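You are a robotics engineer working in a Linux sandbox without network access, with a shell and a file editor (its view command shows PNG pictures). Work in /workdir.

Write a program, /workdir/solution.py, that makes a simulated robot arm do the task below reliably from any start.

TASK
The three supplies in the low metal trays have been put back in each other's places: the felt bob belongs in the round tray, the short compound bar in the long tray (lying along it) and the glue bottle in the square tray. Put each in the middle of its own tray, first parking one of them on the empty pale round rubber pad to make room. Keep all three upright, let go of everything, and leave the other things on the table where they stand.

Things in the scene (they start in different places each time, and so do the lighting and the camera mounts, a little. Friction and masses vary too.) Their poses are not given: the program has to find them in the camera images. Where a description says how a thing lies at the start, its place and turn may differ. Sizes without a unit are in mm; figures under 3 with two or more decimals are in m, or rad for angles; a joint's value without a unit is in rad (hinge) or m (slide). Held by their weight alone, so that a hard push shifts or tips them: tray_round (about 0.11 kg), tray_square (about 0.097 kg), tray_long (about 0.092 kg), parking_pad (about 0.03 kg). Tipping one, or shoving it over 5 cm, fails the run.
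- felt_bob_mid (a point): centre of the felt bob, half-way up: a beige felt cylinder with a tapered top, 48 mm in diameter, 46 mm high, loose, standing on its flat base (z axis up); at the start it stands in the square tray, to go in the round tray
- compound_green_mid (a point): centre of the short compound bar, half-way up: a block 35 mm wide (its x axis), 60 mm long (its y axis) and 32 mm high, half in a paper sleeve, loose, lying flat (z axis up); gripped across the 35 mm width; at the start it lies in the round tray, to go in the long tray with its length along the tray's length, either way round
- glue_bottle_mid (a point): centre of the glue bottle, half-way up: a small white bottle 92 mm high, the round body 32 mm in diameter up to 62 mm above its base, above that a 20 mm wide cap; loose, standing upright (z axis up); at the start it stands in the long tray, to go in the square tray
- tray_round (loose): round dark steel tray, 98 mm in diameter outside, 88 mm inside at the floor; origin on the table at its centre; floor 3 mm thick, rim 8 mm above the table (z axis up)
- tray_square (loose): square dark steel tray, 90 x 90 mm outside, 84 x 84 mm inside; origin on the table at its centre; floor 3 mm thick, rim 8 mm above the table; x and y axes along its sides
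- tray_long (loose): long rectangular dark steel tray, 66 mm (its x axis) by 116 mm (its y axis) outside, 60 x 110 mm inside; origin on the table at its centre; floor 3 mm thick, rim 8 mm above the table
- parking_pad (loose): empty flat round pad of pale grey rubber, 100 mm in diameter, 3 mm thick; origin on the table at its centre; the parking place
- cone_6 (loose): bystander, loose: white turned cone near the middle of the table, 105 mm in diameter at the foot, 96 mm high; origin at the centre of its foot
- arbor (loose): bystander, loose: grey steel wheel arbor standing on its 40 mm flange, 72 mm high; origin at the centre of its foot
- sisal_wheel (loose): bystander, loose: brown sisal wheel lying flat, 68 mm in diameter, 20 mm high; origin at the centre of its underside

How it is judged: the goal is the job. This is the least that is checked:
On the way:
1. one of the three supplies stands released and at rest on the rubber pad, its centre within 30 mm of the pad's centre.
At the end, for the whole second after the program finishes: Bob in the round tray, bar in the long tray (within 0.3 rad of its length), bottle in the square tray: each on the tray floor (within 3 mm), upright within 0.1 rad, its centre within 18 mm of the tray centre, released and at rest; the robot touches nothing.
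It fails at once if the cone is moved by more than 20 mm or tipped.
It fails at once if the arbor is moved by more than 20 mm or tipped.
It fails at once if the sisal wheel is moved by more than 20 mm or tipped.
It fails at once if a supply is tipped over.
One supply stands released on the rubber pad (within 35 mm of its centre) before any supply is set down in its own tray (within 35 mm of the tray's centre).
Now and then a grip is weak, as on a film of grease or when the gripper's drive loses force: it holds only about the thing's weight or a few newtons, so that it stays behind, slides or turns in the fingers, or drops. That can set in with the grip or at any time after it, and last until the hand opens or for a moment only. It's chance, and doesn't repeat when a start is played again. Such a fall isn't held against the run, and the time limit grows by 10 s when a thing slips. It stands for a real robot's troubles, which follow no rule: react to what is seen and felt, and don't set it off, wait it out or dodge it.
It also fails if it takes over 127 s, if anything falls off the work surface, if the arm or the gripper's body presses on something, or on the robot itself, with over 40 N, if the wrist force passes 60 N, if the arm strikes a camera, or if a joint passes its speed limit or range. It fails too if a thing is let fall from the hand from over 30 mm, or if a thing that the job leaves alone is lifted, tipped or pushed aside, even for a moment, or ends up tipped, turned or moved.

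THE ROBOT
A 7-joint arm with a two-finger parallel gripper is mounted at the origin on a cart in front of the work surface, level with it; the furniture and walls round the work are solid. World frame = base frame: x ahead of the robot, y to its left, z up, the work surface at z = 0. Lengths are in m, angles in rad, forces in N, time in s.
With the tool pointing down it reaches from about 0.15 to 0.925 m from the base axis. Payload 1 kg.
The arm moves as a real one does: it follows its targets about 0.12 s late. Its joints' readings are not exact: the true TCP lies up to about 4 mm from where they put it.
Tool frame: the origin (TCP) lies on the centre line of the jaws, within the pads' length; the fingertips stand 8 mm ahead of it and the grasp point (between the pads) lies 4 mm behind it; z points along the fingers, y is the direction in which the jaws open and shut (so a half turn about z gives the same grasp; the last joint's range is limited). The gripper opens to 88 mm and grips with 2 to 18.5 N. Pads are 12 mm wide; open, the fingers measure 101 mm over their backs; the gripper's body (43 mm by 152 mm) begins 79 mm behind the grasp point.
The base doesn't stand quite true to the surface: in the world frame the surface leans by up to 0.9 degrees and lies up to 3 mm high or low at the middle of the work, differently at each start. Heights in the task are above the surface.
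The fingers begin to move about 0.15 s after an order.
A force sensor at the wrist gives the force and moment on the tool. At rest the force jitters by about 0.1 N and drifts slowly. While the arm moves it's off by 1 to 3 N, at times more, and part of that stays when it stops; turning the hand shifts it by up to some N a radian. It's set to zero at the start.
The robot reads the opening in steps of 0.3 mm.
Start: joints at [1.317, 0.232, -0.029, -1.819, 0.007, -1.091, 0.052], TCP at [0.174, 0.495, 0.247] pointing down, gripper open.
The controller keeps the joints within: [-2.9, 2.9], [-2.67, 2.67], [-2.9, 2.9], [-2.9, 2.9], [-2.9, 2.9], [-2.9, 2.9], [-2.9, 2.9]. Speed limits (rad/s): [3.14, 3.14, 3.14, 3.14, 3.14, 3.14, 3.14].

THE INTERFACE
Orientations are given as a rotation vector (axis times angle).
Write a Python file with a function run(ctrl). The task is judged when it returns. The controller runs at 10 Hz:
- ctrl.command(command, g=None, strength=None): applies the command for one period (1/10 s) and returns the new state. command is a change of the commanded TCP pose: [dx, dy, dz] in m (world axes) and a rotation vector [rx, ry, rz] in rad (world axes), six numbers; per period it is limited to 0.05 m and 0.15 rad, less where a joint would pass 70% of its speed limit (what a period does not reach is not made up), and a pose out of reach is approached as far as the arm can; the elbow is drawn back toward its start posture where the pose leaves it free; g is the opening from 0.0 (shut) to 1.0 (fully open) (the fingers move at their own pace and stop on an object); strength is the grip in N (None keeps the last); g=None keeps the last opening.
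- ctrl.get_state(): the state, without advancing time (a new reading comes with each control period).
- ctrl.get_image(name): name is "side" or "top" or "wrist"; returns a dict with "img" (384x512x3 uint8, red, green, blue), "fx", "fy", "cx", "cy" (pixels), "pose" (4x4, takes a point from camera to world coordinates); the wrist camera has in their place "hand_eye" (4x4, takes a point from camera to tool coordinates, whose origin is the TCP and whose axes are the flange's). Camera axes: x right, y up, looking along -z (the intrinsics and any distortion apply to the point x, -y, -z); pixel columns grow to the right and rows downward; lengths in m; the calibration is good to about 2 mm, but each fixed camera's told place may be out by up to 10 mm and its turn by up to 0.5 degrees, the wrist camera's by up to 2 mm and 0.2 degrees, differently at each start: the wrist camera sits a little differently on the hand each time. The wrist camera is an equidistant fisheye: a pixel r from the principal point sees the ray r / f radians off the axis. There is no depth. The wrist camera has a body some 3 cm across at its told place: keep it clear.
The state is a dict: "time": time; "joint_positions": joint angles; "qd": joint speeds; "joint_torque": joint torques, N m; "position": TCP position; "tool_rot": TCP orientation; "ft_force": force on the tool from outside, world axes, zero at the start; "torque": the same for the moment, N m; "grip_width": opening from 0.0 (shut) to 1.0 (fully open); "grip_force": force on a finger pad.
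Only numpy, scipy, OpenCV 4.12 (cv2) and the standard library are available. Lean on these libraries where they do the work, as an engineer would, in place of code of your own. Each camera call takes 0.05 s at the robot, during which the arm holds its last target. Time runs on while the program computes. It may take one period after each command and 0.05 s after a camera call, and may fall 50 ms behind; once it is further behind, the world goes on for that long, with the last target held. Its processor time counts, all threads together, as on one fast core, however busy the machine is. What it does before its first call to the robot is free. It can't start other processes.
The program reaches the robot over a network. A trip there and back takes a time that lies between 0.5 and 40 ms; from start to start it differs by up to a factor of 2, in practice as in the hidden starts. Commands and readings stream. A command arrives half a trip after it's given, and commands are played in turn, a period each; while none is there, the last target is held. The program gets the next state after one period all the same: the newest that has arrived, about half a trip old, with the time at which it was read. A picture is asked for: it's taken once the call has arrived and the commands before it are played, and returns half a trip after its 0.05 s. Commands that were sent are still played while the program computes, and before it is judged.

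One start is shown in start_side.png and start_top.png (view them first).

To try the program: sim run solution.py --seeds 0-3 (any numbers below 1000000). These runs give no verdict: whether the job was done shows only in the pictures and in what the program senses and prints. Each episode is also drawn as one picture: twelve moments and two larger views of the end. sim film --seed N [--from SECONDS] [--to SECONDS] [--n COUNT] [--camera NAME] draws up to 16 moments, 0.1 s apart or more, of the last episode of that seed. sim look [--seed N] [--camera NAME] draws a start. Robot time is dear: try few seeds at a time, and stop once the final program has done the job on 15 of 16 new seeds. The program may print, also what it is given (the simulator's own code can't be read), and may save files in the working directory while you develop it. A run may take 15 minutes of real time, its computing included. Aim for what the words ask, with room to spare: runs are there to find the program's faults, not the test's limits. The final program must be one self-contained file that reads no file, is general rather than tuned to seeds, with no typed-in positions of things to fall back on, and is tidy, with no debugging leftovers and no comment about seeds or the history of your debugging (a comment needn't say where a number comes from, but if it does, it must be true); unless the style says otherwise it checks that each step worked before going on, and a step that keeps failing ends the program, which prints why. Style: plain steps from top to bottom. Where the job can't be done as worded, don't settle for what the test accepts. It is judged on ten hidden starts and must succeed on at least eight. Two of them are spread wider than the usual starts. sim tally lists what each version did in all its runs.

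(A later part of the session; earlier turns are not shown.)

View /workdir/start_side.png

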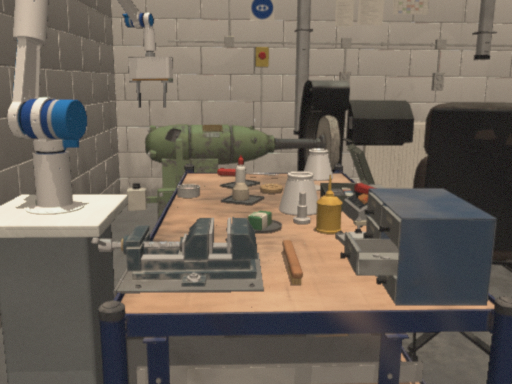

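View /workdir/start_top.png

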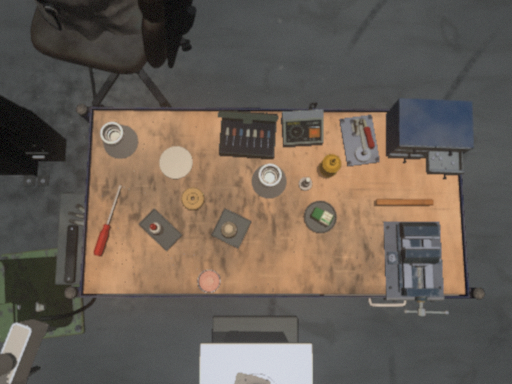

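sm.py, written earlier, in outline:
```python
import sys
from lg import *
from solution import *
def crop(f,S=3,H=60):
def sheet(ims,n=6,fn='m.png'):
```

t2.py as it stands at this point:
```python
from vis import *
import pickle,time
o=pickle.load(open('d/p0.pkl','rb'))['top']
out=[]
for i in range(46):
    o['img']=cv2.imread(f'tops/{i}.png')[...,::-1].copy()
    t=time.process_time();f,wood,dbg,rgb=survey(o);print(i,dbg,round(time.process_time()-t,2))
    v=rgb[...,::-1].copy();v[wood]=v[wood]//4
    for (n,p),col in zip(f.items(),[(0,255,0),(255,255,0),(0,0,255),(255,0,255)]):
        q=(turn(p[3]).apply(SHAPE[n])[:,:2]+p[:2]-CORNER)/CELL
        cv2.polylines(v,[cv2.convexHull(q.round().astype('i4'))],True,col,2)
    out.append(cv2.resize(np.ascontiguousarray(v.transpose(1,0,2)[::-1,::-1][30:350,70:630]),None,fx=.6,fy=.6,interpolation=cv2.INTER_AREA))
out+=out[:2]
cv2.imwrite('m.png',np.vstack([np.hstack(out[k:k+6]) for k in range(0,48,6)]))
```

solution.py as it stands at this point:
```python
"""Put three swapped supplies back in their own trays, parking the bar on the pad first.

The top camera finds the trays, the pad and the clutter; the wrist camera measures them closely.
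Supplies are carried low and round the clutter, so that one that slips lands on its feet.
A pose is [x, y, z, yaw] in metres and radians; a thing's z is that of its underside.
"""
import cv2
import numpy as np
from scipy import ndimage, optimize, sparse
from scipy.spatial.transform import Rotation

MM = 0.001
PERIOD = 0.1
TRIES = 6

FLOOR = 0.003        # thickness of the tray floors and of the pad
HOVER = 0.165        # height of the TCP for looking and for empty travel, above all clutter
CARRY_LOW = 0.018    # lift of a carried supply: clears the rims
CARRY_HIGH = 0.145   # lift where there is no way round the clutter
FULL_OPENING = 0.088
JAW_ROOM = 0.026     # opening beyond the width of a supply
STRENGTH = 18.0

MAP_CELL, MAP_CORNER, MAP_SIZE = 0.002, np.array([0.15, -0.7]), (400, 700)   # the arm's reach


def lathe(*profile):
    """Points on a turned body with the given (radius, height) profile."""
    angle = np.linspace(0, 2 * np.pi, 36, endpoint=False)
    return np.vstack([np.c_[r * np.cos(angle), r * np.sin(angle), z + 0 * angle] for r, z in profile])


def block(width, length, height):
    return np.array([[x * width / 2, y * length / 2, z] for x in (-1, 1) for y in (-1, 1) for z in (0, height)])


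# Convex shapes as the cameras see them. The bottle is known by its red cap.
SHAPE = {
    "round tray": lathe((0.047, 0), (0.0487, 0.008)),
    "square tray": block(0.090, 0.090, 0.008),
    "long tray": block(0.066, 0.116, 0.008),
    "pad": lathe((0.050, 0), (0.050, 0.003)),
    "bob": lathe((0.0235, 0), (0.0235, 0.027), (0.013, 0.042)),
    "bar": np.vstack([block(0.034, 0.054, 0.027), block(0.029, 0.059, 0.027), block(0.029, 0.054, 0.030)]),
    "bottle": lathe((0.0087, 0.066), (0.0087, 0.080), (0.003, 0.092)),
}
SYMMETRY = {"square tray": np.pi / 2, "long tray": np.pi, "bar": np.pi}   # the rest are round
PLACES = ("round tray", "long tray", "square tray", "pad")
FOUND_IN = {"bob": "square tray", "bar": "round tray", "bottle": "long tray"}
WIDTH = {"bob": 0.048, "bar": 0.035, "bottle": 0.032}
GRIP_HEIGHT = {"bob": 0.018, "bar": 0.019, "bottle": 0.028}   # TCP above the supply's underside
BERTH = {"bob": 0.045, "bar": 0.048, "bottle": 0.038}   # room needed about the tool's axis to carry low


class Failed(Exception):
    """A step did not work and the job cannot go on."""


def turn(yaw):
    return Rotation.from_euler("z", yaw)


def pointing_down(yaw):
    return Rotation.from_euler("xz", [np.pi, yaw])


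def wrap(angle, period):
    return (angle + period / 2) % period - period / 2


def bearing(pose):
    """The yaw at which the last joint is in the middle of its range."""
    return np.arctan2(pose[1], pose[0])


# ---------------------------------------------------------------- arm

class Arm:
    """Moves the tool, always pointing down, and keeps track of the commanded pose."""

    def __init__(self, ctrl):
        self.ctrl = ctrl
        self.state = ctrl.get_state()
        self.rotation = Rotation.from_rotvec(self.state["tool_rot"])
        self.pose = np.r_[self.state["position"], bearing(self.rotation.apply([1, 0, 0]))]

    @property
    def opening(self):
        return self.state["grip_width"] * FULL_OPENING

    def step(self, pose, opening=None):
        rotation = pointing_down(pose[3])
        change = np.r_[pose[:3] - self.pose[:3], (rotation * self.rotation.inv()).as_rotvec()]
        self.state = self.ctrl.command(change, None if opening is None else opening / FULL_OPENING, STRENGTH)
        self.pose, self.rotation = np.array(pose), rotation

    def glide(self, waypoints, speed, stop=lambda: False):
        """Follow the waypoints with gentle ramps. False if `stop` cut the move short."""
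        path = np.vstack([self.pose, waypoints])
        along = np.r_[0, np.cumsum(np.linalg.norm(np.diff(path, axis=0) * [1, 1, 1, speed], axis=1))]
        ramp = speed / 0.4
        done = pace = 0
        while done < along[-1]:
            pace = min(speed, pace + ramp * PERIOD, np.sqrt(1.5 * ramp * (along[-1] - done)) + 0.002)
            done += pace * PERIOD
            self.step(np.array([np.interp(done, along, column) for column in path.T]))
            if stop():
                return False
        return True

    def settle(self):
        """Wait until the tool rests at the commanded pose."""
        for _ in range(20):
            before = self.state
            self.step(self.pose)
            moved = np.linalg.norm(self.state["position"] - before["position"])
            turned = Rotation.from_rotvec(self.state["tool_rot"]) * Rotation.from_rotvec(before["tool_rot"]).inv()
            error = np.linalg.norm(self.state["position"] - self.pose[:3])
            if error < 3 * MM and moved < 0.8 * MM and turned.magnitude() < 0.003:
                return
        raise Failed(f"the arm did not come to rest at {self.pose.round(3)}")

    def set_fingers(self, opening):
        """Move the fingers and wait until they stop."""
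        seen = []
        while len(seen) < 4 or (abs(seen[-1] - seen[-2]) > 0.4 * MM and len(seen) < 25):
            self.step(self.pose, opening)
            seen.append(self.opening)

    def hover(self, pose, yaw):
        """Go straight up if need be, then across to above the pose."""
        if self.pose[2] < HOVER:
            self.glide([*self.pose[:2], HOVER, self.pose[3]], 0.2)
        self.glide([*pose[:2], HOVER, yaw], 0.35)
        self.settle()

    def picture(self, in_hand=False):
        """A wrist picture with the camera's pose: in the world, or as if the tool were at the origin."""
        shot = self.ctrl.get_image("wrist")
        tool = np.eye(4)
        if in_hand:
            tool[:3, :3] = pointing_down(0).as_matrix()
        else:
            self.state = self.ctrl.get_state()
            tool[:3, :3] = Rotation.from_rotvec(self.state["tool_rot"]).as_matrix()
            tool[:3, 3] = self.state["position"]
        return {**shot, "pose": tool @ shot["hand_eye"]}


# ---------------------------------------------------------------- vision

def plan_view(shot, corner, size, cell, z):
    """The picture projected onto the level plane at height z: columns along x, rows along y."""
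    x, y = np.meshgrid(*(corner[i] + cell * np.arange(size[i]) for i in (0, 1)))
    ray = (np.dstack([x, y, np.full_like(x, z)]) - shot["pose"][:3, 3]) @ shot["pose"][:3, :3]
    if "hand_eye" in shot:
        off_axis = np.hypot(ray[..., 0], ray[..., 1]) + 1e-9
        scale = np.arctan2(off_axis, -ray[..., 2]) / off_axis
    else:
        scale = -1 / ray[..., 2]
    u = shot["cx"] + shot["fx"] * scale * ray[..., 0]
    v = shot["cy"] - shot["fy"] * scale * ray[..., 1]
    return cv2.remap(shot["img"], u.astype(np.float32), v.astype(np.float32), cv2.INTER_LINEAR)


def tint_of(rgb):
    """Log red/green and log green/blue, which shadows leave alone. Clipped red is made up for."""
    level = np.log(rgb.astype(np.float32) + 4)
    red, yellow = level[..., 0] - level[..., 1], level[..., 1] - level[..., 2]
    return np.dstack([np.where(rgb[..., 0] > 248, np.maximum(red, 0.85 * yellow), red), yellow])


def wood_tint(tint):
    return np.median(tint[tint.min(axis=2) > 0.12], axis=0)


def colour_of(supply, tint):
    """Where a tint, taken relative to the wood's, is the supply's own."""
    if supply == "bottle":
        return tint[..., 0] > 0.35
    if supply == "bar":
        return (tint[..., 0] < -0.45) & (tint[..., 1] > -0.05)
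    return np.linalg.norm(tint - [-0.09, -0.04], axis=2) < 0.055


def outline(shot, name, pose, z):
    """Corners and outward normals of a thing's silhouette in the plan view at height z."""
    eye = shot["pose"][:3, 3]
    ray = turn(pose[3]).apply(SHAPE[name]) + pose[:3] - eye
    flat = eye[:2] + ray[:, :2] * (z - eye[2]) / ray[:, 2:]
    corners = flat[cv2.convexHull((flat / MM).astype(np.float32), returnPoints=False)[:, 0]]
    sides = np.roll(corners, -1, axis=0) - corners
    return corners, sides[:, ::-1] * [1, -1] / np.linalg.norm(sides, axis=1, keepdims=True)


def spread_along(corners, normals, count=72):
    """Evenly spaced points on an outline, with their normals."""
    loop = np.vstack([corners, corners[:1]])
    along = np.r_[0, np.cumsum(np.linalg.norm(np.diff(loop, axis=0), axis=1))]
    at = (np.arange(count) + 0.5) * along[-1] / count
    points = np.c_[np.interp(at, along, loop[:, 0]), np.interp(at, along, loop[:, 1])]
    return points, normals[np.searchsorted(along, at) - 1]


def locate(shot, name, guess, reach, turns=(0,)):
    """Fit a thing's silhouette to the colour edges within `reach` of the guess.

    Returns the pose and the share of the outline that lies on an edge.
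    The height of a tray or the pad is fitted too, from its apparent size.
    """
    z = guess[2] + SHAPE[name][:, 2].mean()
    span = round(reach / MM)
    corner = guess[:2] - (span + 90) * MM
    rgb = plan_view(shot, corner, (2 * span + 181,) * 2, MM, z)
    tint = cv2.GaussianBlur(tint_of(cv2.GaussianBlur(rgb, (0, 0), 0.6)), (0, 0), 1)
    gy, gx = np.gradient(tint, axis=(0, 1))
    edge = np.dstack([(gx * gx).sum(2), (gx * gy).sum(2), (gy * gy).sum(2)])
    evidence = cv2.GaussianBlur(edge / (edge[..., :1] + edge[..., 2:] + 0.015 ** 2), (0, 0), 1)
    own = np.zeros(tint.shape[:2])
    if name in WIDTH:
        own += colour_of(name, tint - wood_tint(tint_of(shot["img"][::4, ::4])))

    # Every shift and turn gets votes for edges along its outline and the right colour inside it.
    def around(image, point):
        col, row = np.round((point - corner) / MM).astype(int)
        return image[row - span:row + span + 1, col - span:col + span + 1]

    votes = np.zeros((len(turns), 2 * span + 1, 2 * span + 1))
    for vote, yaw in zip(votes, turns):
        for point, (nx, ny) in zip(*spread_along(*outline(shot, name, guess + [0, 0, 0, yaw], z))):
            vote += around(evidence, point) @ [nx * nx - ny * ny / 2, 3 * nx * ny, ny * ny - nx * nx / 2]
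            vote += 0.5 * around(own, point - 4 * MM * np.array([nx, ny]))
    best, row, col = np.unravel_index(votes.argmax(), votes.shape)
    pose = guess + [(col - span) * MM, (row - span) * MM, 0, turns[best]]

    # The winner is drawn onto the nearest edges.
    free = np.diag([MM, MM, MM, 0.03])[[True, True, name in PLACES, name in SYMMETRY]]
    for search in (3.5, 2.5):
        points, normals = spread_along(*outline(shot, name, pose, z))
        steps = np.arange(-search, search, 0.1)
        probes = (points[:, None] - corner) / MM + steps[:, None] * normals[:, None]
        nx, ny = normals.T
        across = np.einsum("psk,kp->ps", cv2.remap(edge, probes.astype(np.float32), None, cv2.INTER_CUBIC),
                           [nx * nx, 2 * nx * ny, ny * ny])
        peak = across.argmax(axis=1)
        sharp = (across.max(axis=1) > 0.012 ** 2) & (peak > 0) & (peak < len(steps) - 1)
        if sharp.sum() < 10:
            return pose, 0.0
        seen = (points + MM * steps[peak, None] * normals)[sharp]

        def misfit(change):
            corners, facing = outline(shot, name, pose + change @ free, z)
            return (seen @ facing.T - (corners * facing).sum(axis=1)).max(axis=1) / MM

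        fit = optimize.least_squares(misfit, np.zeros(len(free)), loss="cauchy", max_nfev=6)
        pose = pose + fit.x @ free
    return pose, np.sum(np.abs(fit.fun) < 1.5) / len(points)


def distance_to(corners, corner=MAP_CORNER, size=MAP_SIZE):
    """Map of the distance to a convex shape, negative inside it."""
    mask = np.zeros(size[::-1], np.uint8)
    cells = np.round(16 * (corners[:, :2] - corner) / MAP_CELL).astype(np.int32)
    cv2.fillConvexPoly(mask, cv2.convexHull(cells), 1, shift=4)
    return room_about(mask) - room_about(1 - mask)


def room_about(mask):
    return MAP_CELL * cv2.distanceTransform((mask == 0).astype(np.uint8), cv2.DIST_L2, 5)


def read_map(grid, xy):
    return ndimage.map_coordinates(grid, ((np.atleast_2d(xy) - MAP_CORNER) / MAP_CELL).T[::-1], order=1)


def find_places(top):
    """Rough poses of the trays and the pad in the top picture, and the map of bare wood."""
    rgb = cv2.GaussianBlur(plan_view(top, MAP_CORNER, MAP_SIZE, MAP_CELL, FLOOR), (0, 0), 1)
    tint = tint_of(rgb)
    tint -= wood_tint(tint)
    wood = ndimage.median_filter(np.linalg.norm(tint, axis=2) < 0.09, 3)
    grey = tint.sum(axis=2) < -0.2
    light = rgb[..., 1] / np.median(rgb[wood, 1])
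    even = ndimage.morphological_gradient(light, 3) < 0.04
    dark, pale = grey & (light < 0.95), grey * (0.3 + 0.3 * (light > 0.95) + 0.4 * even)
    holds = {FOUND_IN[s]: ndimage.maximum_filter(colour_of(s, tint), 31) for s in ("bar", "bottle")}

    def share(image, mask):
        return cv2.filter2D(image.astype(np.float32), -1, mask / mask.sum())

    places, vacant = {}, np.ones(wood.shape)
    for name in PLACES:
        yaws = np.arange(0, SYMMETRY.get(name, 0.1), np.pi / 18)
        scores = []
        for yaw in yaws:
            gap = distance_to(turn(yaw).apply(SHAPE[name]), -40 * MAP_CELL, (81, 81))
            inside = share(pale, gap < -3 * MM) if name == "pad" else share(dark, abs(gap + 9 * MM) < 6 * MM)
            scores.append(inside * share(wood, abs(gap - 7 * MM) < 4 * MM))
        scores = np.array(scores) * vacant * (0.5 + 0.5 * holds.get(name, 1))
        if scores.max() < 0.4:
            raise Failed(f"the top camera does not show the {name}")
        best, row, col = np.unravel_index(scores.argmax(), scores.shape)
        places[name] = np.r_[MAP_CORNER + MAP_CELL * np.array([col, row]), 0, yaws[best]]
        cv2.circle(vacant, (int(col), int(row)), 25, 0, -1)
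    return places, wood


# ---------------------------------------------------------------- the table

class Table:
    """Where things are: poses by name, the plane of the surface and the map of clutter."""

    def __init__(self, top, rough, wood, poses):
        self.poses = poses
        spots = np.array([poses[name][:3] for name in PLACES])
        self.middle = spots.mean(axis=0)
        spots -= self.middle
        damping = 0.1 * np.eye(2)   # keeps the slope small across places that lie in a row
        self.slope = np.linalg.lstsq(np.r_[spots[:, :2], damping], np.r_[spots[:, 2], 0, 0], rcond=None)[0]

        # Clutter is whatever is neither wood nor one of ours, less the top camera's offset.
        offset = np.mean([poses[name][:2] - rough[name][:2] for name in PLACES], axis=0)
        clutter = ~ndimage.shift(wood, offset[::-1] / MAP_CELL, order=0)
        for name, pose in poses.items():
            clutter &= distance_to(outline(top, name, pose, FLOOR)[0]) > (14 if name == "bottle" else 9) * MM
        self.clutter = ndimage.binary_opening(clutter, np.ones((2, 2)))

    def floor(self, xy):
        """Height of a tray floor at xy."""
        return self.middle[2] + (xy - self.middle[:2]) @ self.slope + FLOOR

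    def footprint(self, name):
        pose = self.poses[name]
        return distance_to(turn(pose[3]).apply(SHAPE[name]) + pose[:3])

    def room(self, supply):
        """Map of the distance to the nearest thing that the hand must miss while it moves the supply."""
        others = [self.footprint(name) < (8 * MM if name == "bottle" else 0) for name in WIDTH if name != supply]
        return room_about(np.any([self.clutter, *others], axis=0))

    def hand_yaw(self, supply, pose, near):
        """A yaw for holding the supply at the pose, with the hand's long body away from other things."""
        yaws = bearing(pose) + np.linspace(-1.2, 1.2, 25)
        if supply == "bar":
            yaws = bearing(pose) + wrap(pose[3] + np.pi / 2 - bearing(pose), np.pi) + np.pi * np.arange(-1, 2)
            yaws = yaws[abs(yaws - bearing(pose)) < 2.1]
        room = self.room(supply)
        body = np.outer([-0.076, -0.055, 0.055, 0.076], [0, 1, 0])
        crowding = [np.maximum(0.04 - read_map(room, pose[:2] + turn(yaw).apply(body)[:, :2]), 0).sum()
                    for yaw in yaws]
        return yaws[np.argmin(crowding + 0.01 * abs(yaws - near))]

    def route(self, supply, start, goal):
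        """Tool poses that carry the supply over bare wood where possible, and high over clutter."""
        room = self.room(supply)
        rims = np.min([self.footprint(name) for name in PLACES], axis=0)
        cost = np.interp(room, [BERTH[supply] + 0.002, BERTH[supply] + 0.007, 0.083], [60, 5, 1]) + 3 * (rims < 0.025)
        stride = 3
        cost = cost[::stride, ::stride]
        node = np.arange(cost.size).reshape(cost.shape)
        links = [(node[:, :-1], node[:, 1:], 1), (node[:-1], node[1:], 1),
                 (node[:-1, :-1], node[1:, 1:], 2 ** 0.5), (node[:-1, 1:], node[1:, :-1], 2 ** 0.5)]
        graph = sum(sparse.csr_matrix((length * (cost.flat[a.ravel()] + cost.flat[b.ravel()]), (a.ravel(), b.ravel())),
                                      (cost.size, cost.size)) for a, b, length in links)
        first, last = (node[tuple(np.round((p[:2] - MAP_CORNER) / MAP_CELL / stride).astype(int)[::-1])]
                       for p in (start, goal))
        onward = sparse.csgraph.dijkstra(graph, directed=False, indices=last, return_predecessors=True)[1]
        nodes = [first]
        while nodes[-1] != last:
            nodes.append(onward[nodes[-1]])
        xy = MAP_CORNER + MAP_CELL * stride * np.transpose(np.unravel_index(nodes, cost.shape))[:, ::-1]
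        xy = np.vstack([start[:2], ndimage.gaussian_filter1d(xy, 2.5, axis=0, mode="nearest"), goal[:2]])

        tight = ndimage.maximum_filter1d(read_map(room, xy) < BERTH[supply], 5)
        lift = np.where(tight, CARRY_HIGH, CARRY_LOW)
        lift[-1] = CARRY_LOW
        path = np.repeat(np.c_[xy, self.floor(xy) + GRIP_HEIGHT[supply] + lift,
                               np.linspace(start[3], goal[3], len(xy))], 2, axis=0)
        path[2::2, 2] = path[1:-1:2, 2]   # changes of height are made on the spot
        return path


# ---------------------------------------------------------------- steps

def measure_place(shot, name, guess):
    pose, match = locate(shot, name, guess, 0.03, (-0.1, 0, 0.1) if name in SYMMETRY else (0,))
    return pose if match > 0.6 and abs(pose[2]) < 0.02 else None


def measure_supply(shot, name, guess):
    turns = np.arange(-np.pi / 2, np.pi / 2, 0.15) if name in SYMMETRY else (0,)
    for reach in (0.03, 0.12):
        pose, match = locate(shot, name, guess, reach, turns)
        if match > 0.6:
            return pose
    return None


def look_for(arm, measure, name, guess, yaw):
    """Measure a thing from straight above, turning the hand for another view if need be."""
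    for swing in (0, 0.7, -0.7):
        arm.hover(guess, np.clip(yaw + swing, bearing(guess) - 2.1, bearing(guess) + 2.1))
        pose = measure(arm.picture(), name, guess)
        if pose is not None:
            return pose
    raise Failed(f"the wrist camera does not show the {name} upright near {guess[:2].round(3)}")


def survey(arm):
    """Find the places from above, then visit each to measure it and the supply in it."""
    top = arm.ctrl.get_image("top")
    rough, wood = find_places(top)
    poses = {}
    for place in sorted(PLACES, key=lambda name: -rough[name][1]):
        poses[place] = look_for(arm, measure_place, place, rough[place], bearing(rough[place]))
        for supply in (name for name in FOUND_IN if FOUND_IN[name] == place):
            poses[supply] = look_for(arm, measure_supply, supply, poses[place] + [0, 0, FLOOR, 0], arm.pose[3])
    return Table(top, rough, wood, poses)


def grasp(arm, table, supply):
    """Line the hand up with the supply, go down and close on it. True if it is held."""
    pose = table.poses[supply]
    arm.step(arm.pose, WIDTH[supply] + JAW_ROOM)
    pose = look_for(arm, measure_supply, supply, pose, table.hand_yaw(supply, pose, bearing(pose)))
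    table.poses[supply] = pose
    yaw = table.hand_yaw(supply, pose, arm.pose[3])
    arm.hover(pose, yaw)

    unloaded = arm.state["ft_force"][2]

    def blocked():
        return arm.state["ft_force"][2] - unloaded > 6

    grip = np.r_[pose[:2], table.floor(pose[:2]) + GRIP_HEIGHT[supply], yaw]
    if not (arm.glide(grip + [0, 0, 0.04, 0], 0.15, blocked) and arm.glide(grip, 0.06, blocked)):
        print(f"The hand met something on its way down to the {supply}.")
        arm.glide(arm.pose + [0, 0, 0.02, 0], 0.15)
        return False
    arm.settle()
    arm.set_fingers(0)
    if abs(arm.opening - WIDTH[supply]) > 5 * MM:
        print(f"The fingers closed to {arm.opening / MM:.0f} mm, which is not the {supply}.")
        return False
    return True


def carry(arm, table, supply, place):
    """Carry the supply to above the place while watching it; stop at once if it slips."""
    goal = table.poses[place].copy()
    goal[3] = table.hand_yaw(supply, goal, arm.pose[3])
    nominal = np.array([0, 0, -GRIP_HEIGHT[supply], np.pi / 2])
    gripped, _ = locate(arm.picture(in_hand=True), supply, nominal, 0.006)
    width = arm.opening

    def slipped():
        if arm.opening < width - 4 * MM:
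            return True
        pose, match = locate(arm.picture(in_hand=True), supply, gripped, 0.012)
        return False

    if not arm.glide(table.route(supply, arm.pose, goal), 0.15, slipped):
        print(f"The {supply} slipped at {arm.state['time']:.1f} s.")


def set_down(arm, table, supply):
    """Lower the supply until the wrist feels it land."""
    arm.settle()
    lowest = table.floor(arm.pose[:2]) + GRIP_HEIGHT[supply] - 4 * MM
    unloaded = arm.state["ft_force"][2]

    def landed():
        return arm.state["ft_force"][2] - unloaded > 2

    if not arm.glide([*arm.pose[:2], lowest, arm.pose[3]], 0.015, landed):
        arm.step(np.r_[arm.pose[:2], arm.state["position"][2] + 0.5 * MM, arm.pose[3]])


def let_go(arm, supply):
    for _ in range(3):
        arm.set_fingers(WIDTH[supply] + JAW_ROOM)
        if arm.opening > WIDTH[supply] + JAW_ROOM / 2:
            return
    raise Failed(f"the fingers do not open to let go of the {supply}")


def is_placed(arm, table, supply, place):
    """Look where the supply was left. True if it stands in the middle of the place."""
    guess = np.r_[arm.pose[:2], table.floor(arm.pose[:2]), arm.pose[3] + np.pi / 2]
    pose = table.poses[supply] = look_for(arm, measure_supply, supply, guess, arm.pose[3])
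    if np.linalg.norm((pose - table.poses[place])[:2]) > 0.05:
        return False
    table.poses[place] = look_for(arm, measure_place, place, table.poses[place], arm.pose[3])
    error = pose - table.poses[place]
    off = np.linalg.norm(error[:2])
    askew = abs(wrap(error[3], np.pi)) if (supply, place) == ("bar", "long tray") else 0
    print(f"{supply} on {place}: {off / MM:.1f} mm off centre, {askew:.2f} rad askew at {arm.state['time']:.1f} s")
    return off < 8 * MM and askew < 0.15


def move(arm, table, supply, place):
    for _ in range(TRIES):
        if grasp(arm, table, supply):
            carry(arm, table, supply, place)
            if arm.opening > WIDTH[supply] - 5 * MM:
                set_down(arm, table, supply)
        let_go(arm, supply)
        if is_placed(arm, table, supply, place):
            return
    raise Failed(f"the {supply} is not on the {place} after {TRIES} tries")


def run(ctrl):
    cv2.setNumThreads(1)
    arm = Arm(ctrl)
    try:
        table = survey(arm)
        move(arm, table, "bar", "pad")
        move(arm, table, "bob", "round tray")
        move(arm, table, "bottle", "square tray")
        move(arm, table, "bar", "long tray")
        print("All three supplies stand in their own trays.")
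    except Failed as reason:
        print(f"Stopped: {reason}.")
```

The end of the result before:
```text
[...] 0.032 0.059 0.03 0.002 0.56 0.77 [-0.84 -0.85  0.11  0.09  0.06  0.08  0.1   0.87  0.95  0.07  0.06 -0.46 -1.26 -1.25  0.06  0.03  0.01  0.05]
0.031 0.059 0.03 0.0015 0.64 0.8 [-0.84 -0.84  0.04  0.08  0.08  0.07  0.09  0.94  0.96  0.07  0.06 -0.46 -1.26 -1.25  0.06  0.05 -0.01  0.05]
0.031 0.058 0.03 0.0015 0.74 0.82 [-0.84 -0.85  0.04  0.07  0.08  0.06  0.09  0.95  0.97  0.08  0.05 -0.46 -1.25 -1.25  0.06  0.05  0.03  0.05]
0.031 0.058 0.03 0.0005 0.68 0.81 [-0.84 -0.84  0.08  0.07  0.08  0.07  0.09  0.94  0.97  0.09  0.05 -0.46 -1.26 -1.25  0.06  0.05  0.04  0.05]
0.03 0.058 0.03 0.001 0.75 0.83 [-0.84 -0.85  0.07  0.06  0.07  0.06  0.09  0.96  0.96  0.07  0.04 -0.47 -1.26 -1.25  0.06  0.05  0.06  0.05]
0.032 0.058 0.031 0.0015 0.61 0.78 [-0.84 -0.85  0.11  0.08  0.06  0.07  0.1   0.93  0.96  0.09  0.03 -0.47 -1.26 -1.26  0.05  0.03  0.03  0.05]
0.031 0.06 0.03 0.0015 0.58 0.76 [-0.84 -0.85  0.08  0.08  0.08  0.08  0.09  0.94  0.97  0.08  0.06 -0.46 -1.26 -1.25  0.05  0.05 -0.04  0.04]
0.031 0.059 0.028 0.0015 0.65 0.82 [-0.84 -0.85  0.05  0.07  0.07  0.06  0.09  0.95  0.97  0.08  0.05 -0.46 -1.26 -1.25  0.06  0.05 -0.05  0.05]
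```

```bash
cd /workdir; python3 - <<'E'
s=open('solution.py').read()
def rep(a,b):
    global s
    assert s.count(a)==1,a
    s=s.replace(a,b)
rep('''# Convex shapes as the cameras see them. The bottle is known by its red cap.''','''# Convex shapes as the cameras see them. The bar is known by its green core, the bottle by its red cap.''')
rep('''np.vstack([block(0.034, 0.054, 0.027), block(0.029, 0.059, 0.027), block(0.029, 0.054, 0.030)])''','''block(0.030, 0.0575, 0.0295)''')
rep('''BERTH = {"bob": 0.045, "bar": 0.048, "bottle": 0.038}   # room needed about the tool's axis to carry low
''','''BASE_RADIUS = {"bob": 0.024, "bar": 0.035, "bottle": 0.016}
BERTH = {"bob": 0.045, "bar": 0.049, "bottle": 0.038}         # room needed about the tool's axis to carry low
CARRY_SPEED = {"bob": 0.15, "bar": 0.15, "bottle": 0.11}
''')
rep('''    def step(self, pose, opening=None):''','''    @property
    def empty(self):
        return self.opening < 4 * MM

    def step(self, pose, opening=None):''')
rep('''        """Follow the waypoints with gentle ramps. False if `stop` cut the move short."""''','''        """Follow the waypoints with gentle ramps. If `stop` says so, halt where the tool is and return False."""''')
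rep('''            if stop():
                return False''','''            if stop():
                self.step(np.r_[self.state["position"], self.pose[3]])
                return False''')
rep('''    def settle(self):''','''    def pushed(self, limit):
        """A test for an upward or sideways force of more than `limit` beyond the present one."""
        before = self.state["ft_force"]
        return lambda: np.linalg.norm(np.maximum(self.state["ft_force"] - before, [-np.inf, -np.inf, 0])) > limit

    def settle(self):''')
rep('''    def hand_yaw(self''','''    def is_flat(self, supply, xy):
        """True if the supply would stand at xy clear of every rim and edge."""
        return all(abs(read_map(self.footprint(name), xy)[0]) > BASE_RADIUS[supply] + 6 * MM for name in PLACES)

    def hand_yaw(self''')
a=s.index('def grasp(');b=s.index('def run(')
s=s[:a]+'''def grasp(arm, table, supply):
    """Line the hand up with the supply, go down and close on it. True if it is held."""
    pose = table.poses[supply]
    arm.step(arm.pose, WIDTH[supply] + JAW_ROOM)
    pose = look_for(arm, measure_supply, supply, pose, table.hand_yaw(supply, pose, bearing(pose)))
    table.poses[supply] = pose
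    yaw = table.hand_yaw(supply, pose, arm.pose[3])
    arm.hover(pose, yaw)
    grip = np.r_[pose[:2], table.floor(pose[:2]) + GRIP_HEIGHT[supply], yaw]
    blocked = arm.pushed(6)
    if not (arm.glide(grip + [0, 0, 0.04, 0], 0.15, blocked) and arm.glide(grip, 0.06, blocked)):
        print(f"The hand met something on its way down to the {supply}.")
        return False
    arm.settle()
    arm.set_fingers(0)
    if abs(arm.opening - WIDTH[supply]) > 7 * MM:
        print(f"The fingers closed to {arm.opening / MM:.0f} mm, which is not the {supply}.")
        return False
    return True


def watch_grip(arm, supply):
    """A test for trouble from now on: the supply moves in the fingers, or leaves them, or meets something."""
    nominal = np.array([0, 0, -GRIP_HEIGHT[supply], np.pi / 2])
    held, _ = locate(arm.picture(in_hand=True), supply, nominal, 0.014)
    width, blocked = arm.opening, arm.pushed(8)

    def trouble():
        if arm.opening < width - 4 * MM or blocked():
            return True
        pose, _ = locate(arm.picture(in_hand=True), supply, held, 0.014)
        return np.linalg.norm((pose - held)[:2]) > 3 * MM

    return trouble


def carry(arm, table, supply, place):
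    """Carry the supply to above the place, or, if it slips, to the first spot where it can stand."""
    goal = table.poses[place].copy()
    goal[3] = table.hand_yaw(supply, goal, arm.pose[3])
    route = table.route(supply, arm.pose, goal)
    trouble = watch_grip(arm, supply)
    if not arm.glide(arm.pose + [0, 0, CARRY_LOW, 0], 0.1, trouble):
        print(f"The {supply} slipped as it was lifted, at {arm.state['time']:.1f} s.")
        return
    if arm.glide(route, CARRY_SPEED[supply], trouble):
        return
    print(f"The {supply} slipped on the way, at {arm.state['time']:.1f} s.")
    arm.settle()
    room = table.room(supply)

    def has_room():
        return read_map(room, arm.state["position"][:2])[0] >= BERTH[supply]

    def can_stand():
        return has_room() and table.is_flat(supply, arm.state["position"][:2])

    if not arm.empty and not can_stand():
        route = table.route(supply, arm.pose, goal) + [0, 0, 0.012, 0]   # it hangs lower now
        trouble = watch_grip(arm, supply)

        def must_stop():
            return arm.empty or (trouble() and has_room())

        if arm.glide(route[0], 0.1, must_stop):
            arm.glide(route, 0.08, lambda: must_stop() or can_stand())


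def set_down(arm, table, supply):
    """Lower what is in the hand until the wrist feels it land."""
    arm.settle()
    if not arm.empty:
        lowest = table.floor(arm.pose[:2]) + GRIP_HEIGHT[supply] - 5 * MM
        arm.glide([*arm.pose[:2], lowest, arm.pose[3]], 0.012, arm.pushed(2.5))


def let_go(arm, supply):
    """Open the fingers, unless they are empty: they could then only knock a fallen supply."""
    for _ in range(3):
        if arm.empty or arm.opening > WIDTH[supply] + JAW_ROOM / 2:
            return
        arm.set_fingers(WIDTH[supply] + JAW_ROOM)
    raise Failed(f"the fingers do not open to let go of the {supply}")


def is_placed(arm, table, supply, place):
    """Look where the supply was left. True if it stands in the middle of the place."""
    guess = np.r_[arm.pose[:2], table.floor(arm.pose[:2]), arm.pose[3] + np.pi / 2]
    pose = table.poses[supply] = look_for(arm, measure_supply, supply, guess, arm.pose[3])
    shot = arm.picture()
    for name in PLACES:   # a slipping supply may have nudged the tray it was at
        if np.linalg.norm((table.poses[name] - pose)[:2]) < 0.08:
            seen = measure_place(shot, name, table.poses[name])
            table.poses[name] = table.poses[name] if seen is None else seen
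    error = pose - table.poses[place]
    off = np.linalg.norm(error[:2])
    askew = abs(wrap(error[3], np.pi)) if (supply, place) == ("bar", "long tray") else 0
    print(f"{arm.state['time']:.1f} s: the {supply} stands {off / MM:.1f} mm from the middle of the {place}"
          + (f", {askew:.2f} rad off its length." if askew else "."))
    return off < (15 if place == "pad" else 8) * MM and askew < 0.15


def move(arm, table, supply, place):
    for _ in range(TRIES):
        if grasp(arm, table, supply):
            carry(arm, table, supply, place)
            set_down(arm, table, supply)
        let_go(arm, supply)
        if is_placed(arm, table, supply, place):
            return
    raise Failed(f"the {supply} is not in the middle of the {place} after {TRIES} tries")


'''+s[b:]
open('solution.py','w').write(s)
E
cat > t6.py <<'E'
from sm import *
import sys
for tag in sys.argv[1:]:
    L=load(tag);out=[]
    for f in L['fits']:
        t,sh,n,g,r,tu,_,dt=f
        if r<0.02:
            if g[0]==0: 
                ref=locate(sh,n,g,.014)[0];out.append([n,0,1]);continue
            p,m=locate(sh,n,ref,.014);out[-1][1]=max(out[-1][1],round(1000*float(np.linalg.norm((p-ref)[:2])),1));out[-1][2]=min(out[-1][2],round(float(m),2))
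    print(tag,out)
    print(' bar',np.array([locate(*f[1:6])[1] for f in L['fits'] if f[2]=='bar' and f[4]==.03]))
    for f in L['fits']:
        if f[2]=='bob' and f[4]==.03:
            sh=f[1];p=f[6][0];w=wood_tint(tint_of(sh['img'][::4,::4]));c=outline(sh,'bob',p,.02)[0].mean(0)
            t=cv2.GaussianBlur(tint_of(plan_view(sh,c-.015,(30,30),MM,.02)),(0,0),1)-w
            print('  bob',w,t.mean((0,1)),colour_of('bob',t).mean().round(2))
E
python3 t6.py 120282 305620 729775
```

```text
120282 [['bar', 0.3, 0.89], ['bob', 4.2, 0.85], ['bottle', 0.3, 0.96], ['bar', 0.4, 0.89]]
 bar [0.9028 0.9167 0.7639 0.8333 0.9444 0.8472 0.8333]
  bob [0.2529 0.2665] [-0.1102 -0.06  ] 1.0
  bob [0.2527 0.2657] [-0.1103 -0.0587] 1.0
  bob [0.2412 0.2541] [-0.1018 -0.0609] 1.0
305620 [['bar', 1.2, 0.71], ['bob', 0.2, 0.85], ['bottle', 1.6, 0.94], ['bar', 0.2, 0.79]]
 bar [0.7778 0.8056 0.8333 0.7917 0.875 ]
  bob [0.233  0.2443] [-0.1196 -0.0689] 0.99
  bob [0.2323 0.2429] [-0.1193 -0.067 ] 1.0
  bob [0.2288 0.2401] [-0.1154 -0.0635] 1.0
729775 [['bar', 0.6, 0.72], ['bob', 0.1, 0.86], ['bottle', 0.2, 0.93], ['bar', 1.0, 0.75]]
 bar [0.7778 0.7778 0.8611 0.8194 0.7361 0.7778]
  bob [0.2019 0.2276] [-0.1043 -0.0676] 1.0
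  bob [0.2023 0.2278] [-0.1064 -0.067 ] 1.0
  bob [0.2007 0.2261] [-0.1036 -0.0665] 1.0
```

```bash
cd /workdir; python3 - <<'E'
s=open('solution.py').read()
def rep(a,b):
    global s
    assert s.count(a)==1,a
    s=s.replace(a,b)
rep("tint - [-0.09, -0.04], axis=2) < 0.055","tint - [-0.105, -0.06], axis=2) < 0.06")
rep('''    def hover(self, pose, yaw):
        """Go straight up if need be, then across to above the pose."""
        if self.pose[2] < HOVER:
            self.glide([*self.pose[:2], HOVER, self.pose[3]], 0.2)
''','''    def rise(self):
        self.glide([*self.pose[:2], max(self.pose[2], HOVER), self.pose[3]], 0.2)

    def hover(self, pose, yaw):
        """Go straight up, then across to above the pose."""
        self.rise()
''')
rep('''    """Open the fingers, unless they are empty: they could then only knock a fallen supply."""
    for _ in range(3):
        if arm.empty or arm.opening > WIDTH[supply] + JAW_ROOM / 2:
            return
        arm.set_fingers(WIDTH[supply] + JAW_ROOM)
''','''    if arm.empty:
        arm.rise()   # opening down here could knock the fallen supply
    for _ in range(3):
        arm.set_fingers(WIDTH[supply] + JAW_ROOM)
        if arm.opening > WIDTH[supply] + JAW_ROOM / 2:
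            return
''')
rep('''    own = np.zeros(tint.shape[:2])
    if name in WIDTH:
        own += colour_of(name, tint - wood_tint(tint_of(shot["img"][::4, ::4])))
''','''    own = np.ones(tint.shape[:2])
    if name in WIDTH:
        own *= colour_of(name, tint - wood_tint(tint_of(shot["img"][::4, ::4])))
''')
rep('''    return pose, np.sum(np.abs(fit.fun) < 1.5) / len(points)''','''    coloured = ndimage.map_coordinates(own, ((points - corner) / MM - 4 * normals).T[::-1], order=0).mean() > 0.15
    return pose, coloured * np.sum(np.abs(fit.fun) < 1.5) / len(points)''')
rep('''    Returns the pose and the share of the outline that lies on an edge.
''','''    Returns the pose and the share of the outline that lies on an edge (none if the colour is wrong).
''')
open('solution.py','w').write(s)
E
cat > t7.py <<'E'
from sm import *
rng=np.random.default_rng(0)
def pert(im,g): return np.clip(im.astype('f4')*g+rng.normal(0,1.5,im.shape),0,255).astype('u1')
G=[[.5]*3,[1.2]*3,[1.4]*3,[1.12,1,.85],[.9,1,1.12],[1,1.1,1],[1,.9,1]]
o=pickle.load(open('d/p0.pkl','rb'))['top']
base={}
for g in [[1]*3]+G:
    bad=[];cl=[]
    for i in range(0,46,2):
        o['img']=pert(cv2.imread(f'tops/{i}.png')[...,::-1],g)
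        try: f,w=find_places(o)
        except Failed as e: bad.append((i,str(e)[-12:]));continue
        base.setdefault(i,(f,w));cl.append((base[i][1]&~w).sum()/base[i][1].sum())
        bad+=[(i,n) for n in f if np.linalg.norm(f[n][:2]-base[i][0][n][:2])>.008]
    print('top',g,bad,np.round(max(cl),2),flush=True)
F=[f for t in ('120282','305620','729775') for f in load(t)['fits'] if f[4]==.03]
ref=[locate(*f[1:6]) for f in F]
for g in G:
    r={}
    for f,(p0,_) in zip(F,ref):
        try: p,m=locate({**f[1],'img':pert(f[1]['img'],g)},*f[2:6])
        except Exception as e: print(e);continue
        a=r.setdefault(f[2],[1,0]);a[0]=min(a[0],round(float(m),2));a[1]=max(a[1],round(1000*float(np.linalg.norm((p-p0)[:3])),1))
    print('wrist',g,r)
E
python3 t7.py
```

```text
top [1, 1, 1] [] 0.0
top [0.5, 0.5, 0.5] [] 0.01
top [1.2, 1.2, 1.2] [] 0.02
top [1.4, 1.4, 1.4] [] 0.02
top [1.12, 1, 0.85] [(0, 'e round tray'), (2, 'e round tray'), (10, 'e round tray'), (14, 'e round tray'), (18, 'e round tray'), (20, 'e round tray'), (30, 'e round tray')] 0.17
top [0.9, 1, 1.12] [] 0.11
top [1, 1.1, 1] [] 0.03
top [1, 0.9, 1] [] 0.07
wrist [0.5, 0.5, 0.5] {'round tray': [1, 0.2], 'bar': [0.72, 0.3], 'pad': [1, 0.1], 'long tray': [0.94, 0.4], 'bottle': [1, 0], 'square tray': [1, 0.1], 'bob': [0.99, 0.1]}
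wrist [1.2, 1.2, 1.2] {'round tray': [1, 0.1], 'bar': [0.69, 0.5], 'pad': [1, 0.8], 'long tray': [0.93, 0.1], 'bottle': [1, 0], 'square tray': [1, 0.2], 'bob': [1, 0.1]}
wrist [1.4, 1.4, 1.4] {'round tray': [1, 0.4], 'bar': [0.65, 0.8], 'pad': [0.97, 1.2], 'long tray': [0.94, 0.2], 'bottle': [1, 0], 'square tray': [1, 0.9], 'bob': [1, 0.1]}
wrist [1.12, 1, 0.85] {'round tray': [1, 0.1], 'bar': [0.74, 1.6], 'pad': [1, 0.7], 'long tray': [0.94, 0.1], 'bottle': [1, 0.1], 'square tray': [1, 0.1], 'bob': [1, 0.1]}
wrist [0.9, 1, 1.12] {'round tray': [1, 0.1], 'bar': [0.72, 0.3], 'pad': [1, 0.1], 'long tray': [0.93, 0.1], 'bottle': [1, 0], 'square tray': [1, 0.1], 'bob': [1, 0.1]}
wrist [1, 1.1, 1] {'round tray': [1, 0.1], 'bar': [0.72, 1.9], 'pad': [1, 0.1], 'long tray': [0.93, 0.1], 'bottle': [1, 0], 'square tray': [1, 0.1], 'bob': [1, 0.1]}
wrist [1, 0.9, 1] {'round tray': [1, 0.1], 'bar': [0.74, 1.5], 'pad': [1, 0.1], 'long tray': [0.93, 0.1], 'bottle': [1, 0], 'square tray': [1, 0.1], 'bob': [1, 0]}
```

```bash
cd /workdir; python3 - <<'E'
s=open('solution.py').read()
a='''    return np.median(tint[tint.min(axis=2) > 0.12], axis=0)'''
assert a in s
s=s.replace(a,'''    """The tint of the table top, the large warm part of any picture."""
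    warmth = tint.sum(axis=2)
    return np.median(tint[warmth > np.percentile(warmth, [25, 88]).mean()], axis=0)''')
open('solution.py','w').write(s)
E
sed -i 's/f\[4\]==0.006/(f[4]<.02 and f[3][0]==0)/' sm.py
python3 t7.py; cat solution.py wrap.txt > dev.py; sim run dev.py --seeds 10,20,23,43 || sim run dev.py --seeds 20-23
```

```text
top [1, 1, 1] [] 0.0
top [0.5, 0.5, 0.5] [] 0.01
top [1.2, 1.2, 1.2] [] 0.02
top [1.4, 1.4, 1.4] [] 0.02
top [1.12, 1, 0.85] [] 0.01
top [0.9, 1, 1.12] [] 0.0
top [1, 1.1, 1] [] 0.0
top [1, 0.9, 1] [] 0.0
wrist [0.5, 0.5, 0.5] {'round tray': [1, 0.2], 'bar': [0.72, 0.3], 'pad': [1, 0.1], 'long tray': [0.94, 0.4], 'bottle': [1, 0], 'square tray': [1, 0.1], 'bob': [0.99, 0.1]}
wrist [1.2, 1.2, 1.2] {'round tray': [1, 0.1], 'bar': [0.69, 0.5], 'pad': [1, 0.8], 'long tray': [0.93, 0.1], 'bottle': [1, 0], 'square tray': [1, 0.2], 'bob': [1, 0.1]}
wrist [1.4, 1.4, 1.4] {'round tray': [1, 0.4], 'bar': [0.65, 0.8], 'pad': [0.97, 1.2], 'long tray': [0.94, 0.2], 'bottle': [1, 0], 'square tray': [1, 0.9], 'bob': [1, 0.1]}
wrist [1.12, 1, 0.85] {'round tray': [1, 0.1], 'bar': [0.74, 1.2], 'pad': [1, 0.7], 'long tray': [0.94, 0.1], 'bottle': [1, 0.1], 'square tray': [1, 0.1], 'bob': [1, 0.1]}
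wrist [0.9, 1, 1.12] {'round tray': [1, 0.1], 'bar': [0.72, 1.2], 'pad': [1, 0.1], 'long tray': [0.93, 0.1], 'bottle': [1, 0], 'square tray': [1, 0.1], 'bob': [1, 0.1]}
wrist [1, 1.1, 1] {'round tray': [1, 0.1], 'bar': [0.72, 1.8], 'pad': [1, 0.1], 'long tray': [0.93, 0.1], 'bottle': [1, 0], 'square tray': [1, 0.1], 'bob': [1, 0.1]}
wrist [1, 0.9, 1] {'round tray': [1, 0.1], 'bar': [0.74, 0.4], 'pad': [1, 0.1], 'long tray': [0.93, 0.1], 'bottle': [1, 0], 'square tray': [1, 0.1], 'bob': [1, 0]}
seed 10: ran (74.73 s, 1.2 s of it while the program computed)
  peaks (forces smoothed over 0.04 s; joint_speed as a share of its limit): {'wrist_N': 9.72, 'joint_speed': 0.27}
  printed:
    23.1 s: the bar stands 4.1 mm from the middle of the pad.
    The bob slipped as it was lifted, at 29.5 s.
    32.2 s: the bob stands 204.4 mm from the middle of the round tray.
    43.4 s: the bob stands 1.7 mm from the middle of the round tray.
    60.3 s: the bottle stands 4.0 mm from the middle of the square tray.
    73.3 s: the bar stands 3.2 mm from the middle of the long tray, 0.01 rad off its length.
    All three supplies stand in their own trays.
    log 802702
seed 20: ran (71.28 s, 1.32 s of it while the program computed)
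  peaks (forces smoothed over 0.04 s; joint_speed as a share of its limit): {'wrist_N': 7.28, 'joint_speed': 0.25}
  printed:
    23.0 s: the bar stands 2.4 mm from the middle of the pad.
    36.4 s: the bob stands 1.2 mm from the middle of the round tray.
    51.7 s: the bottle stands 1.8 mm from the middle of the square tray.
    69.8 s: the bar stands 1.1 mm from the middle of the long tray, 0.07 rad off its length.
    All three supplies stand in their own trays.
    log 695171
seed 23: ran (73.73 s, 1.18 s of it while the program computed)
  peaks (forces smoothed over 0.04 s; joint_speed as a share of its limit): {'wrist_N': 7.52, 'joint_speed': 0.38}
  printed:
    21.9 s: the bar stands 0.2 mm from the middle of the pad.
    37.4 s: the bob stands 0.9 mm from the middle of the round tray.
    51.3 s: the bottle stands 1.0 mm from the middle of the square tray.
    72.3 s: the bar stands 1.6 mm from the middle of the long tray, 0.09 rad off its length.
    All three supplies stand in their own trays.
    log 936470
seed 43: ran (72.67 s, 1.22 s of it while the program computed)
  peaks (forces smoothed over 0.04 s; joint_speed as a share of its limit): {'wrist_N': 9.71, 'joint_speed': 0.23}
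  printed:
    24.2 s: the bar stands 2.5 mm from the middle of the pad.
    37.7 s: the bob stands 0.9 mm from the middle of the round tray.
    50.6 s: the bottle stands 1.0 mm from the middle of the square tray.
    71.2 s: the bar stands 2.7 mm from the middle of the long tray, 0.00 rad off its length.
    All three supplies stand in their own trays.
    log 658457
seed 10 drawn, picture: /workdir/pics/film_11_10.png
seed 20 drawn, picture: /workdir/pics/film_11_20.png
seed 23 drawn, picture: /workdir/pics/film_11_23.png
seed 43 drawn, picture: /workdir/pics/film_11_43.png
4 run
```

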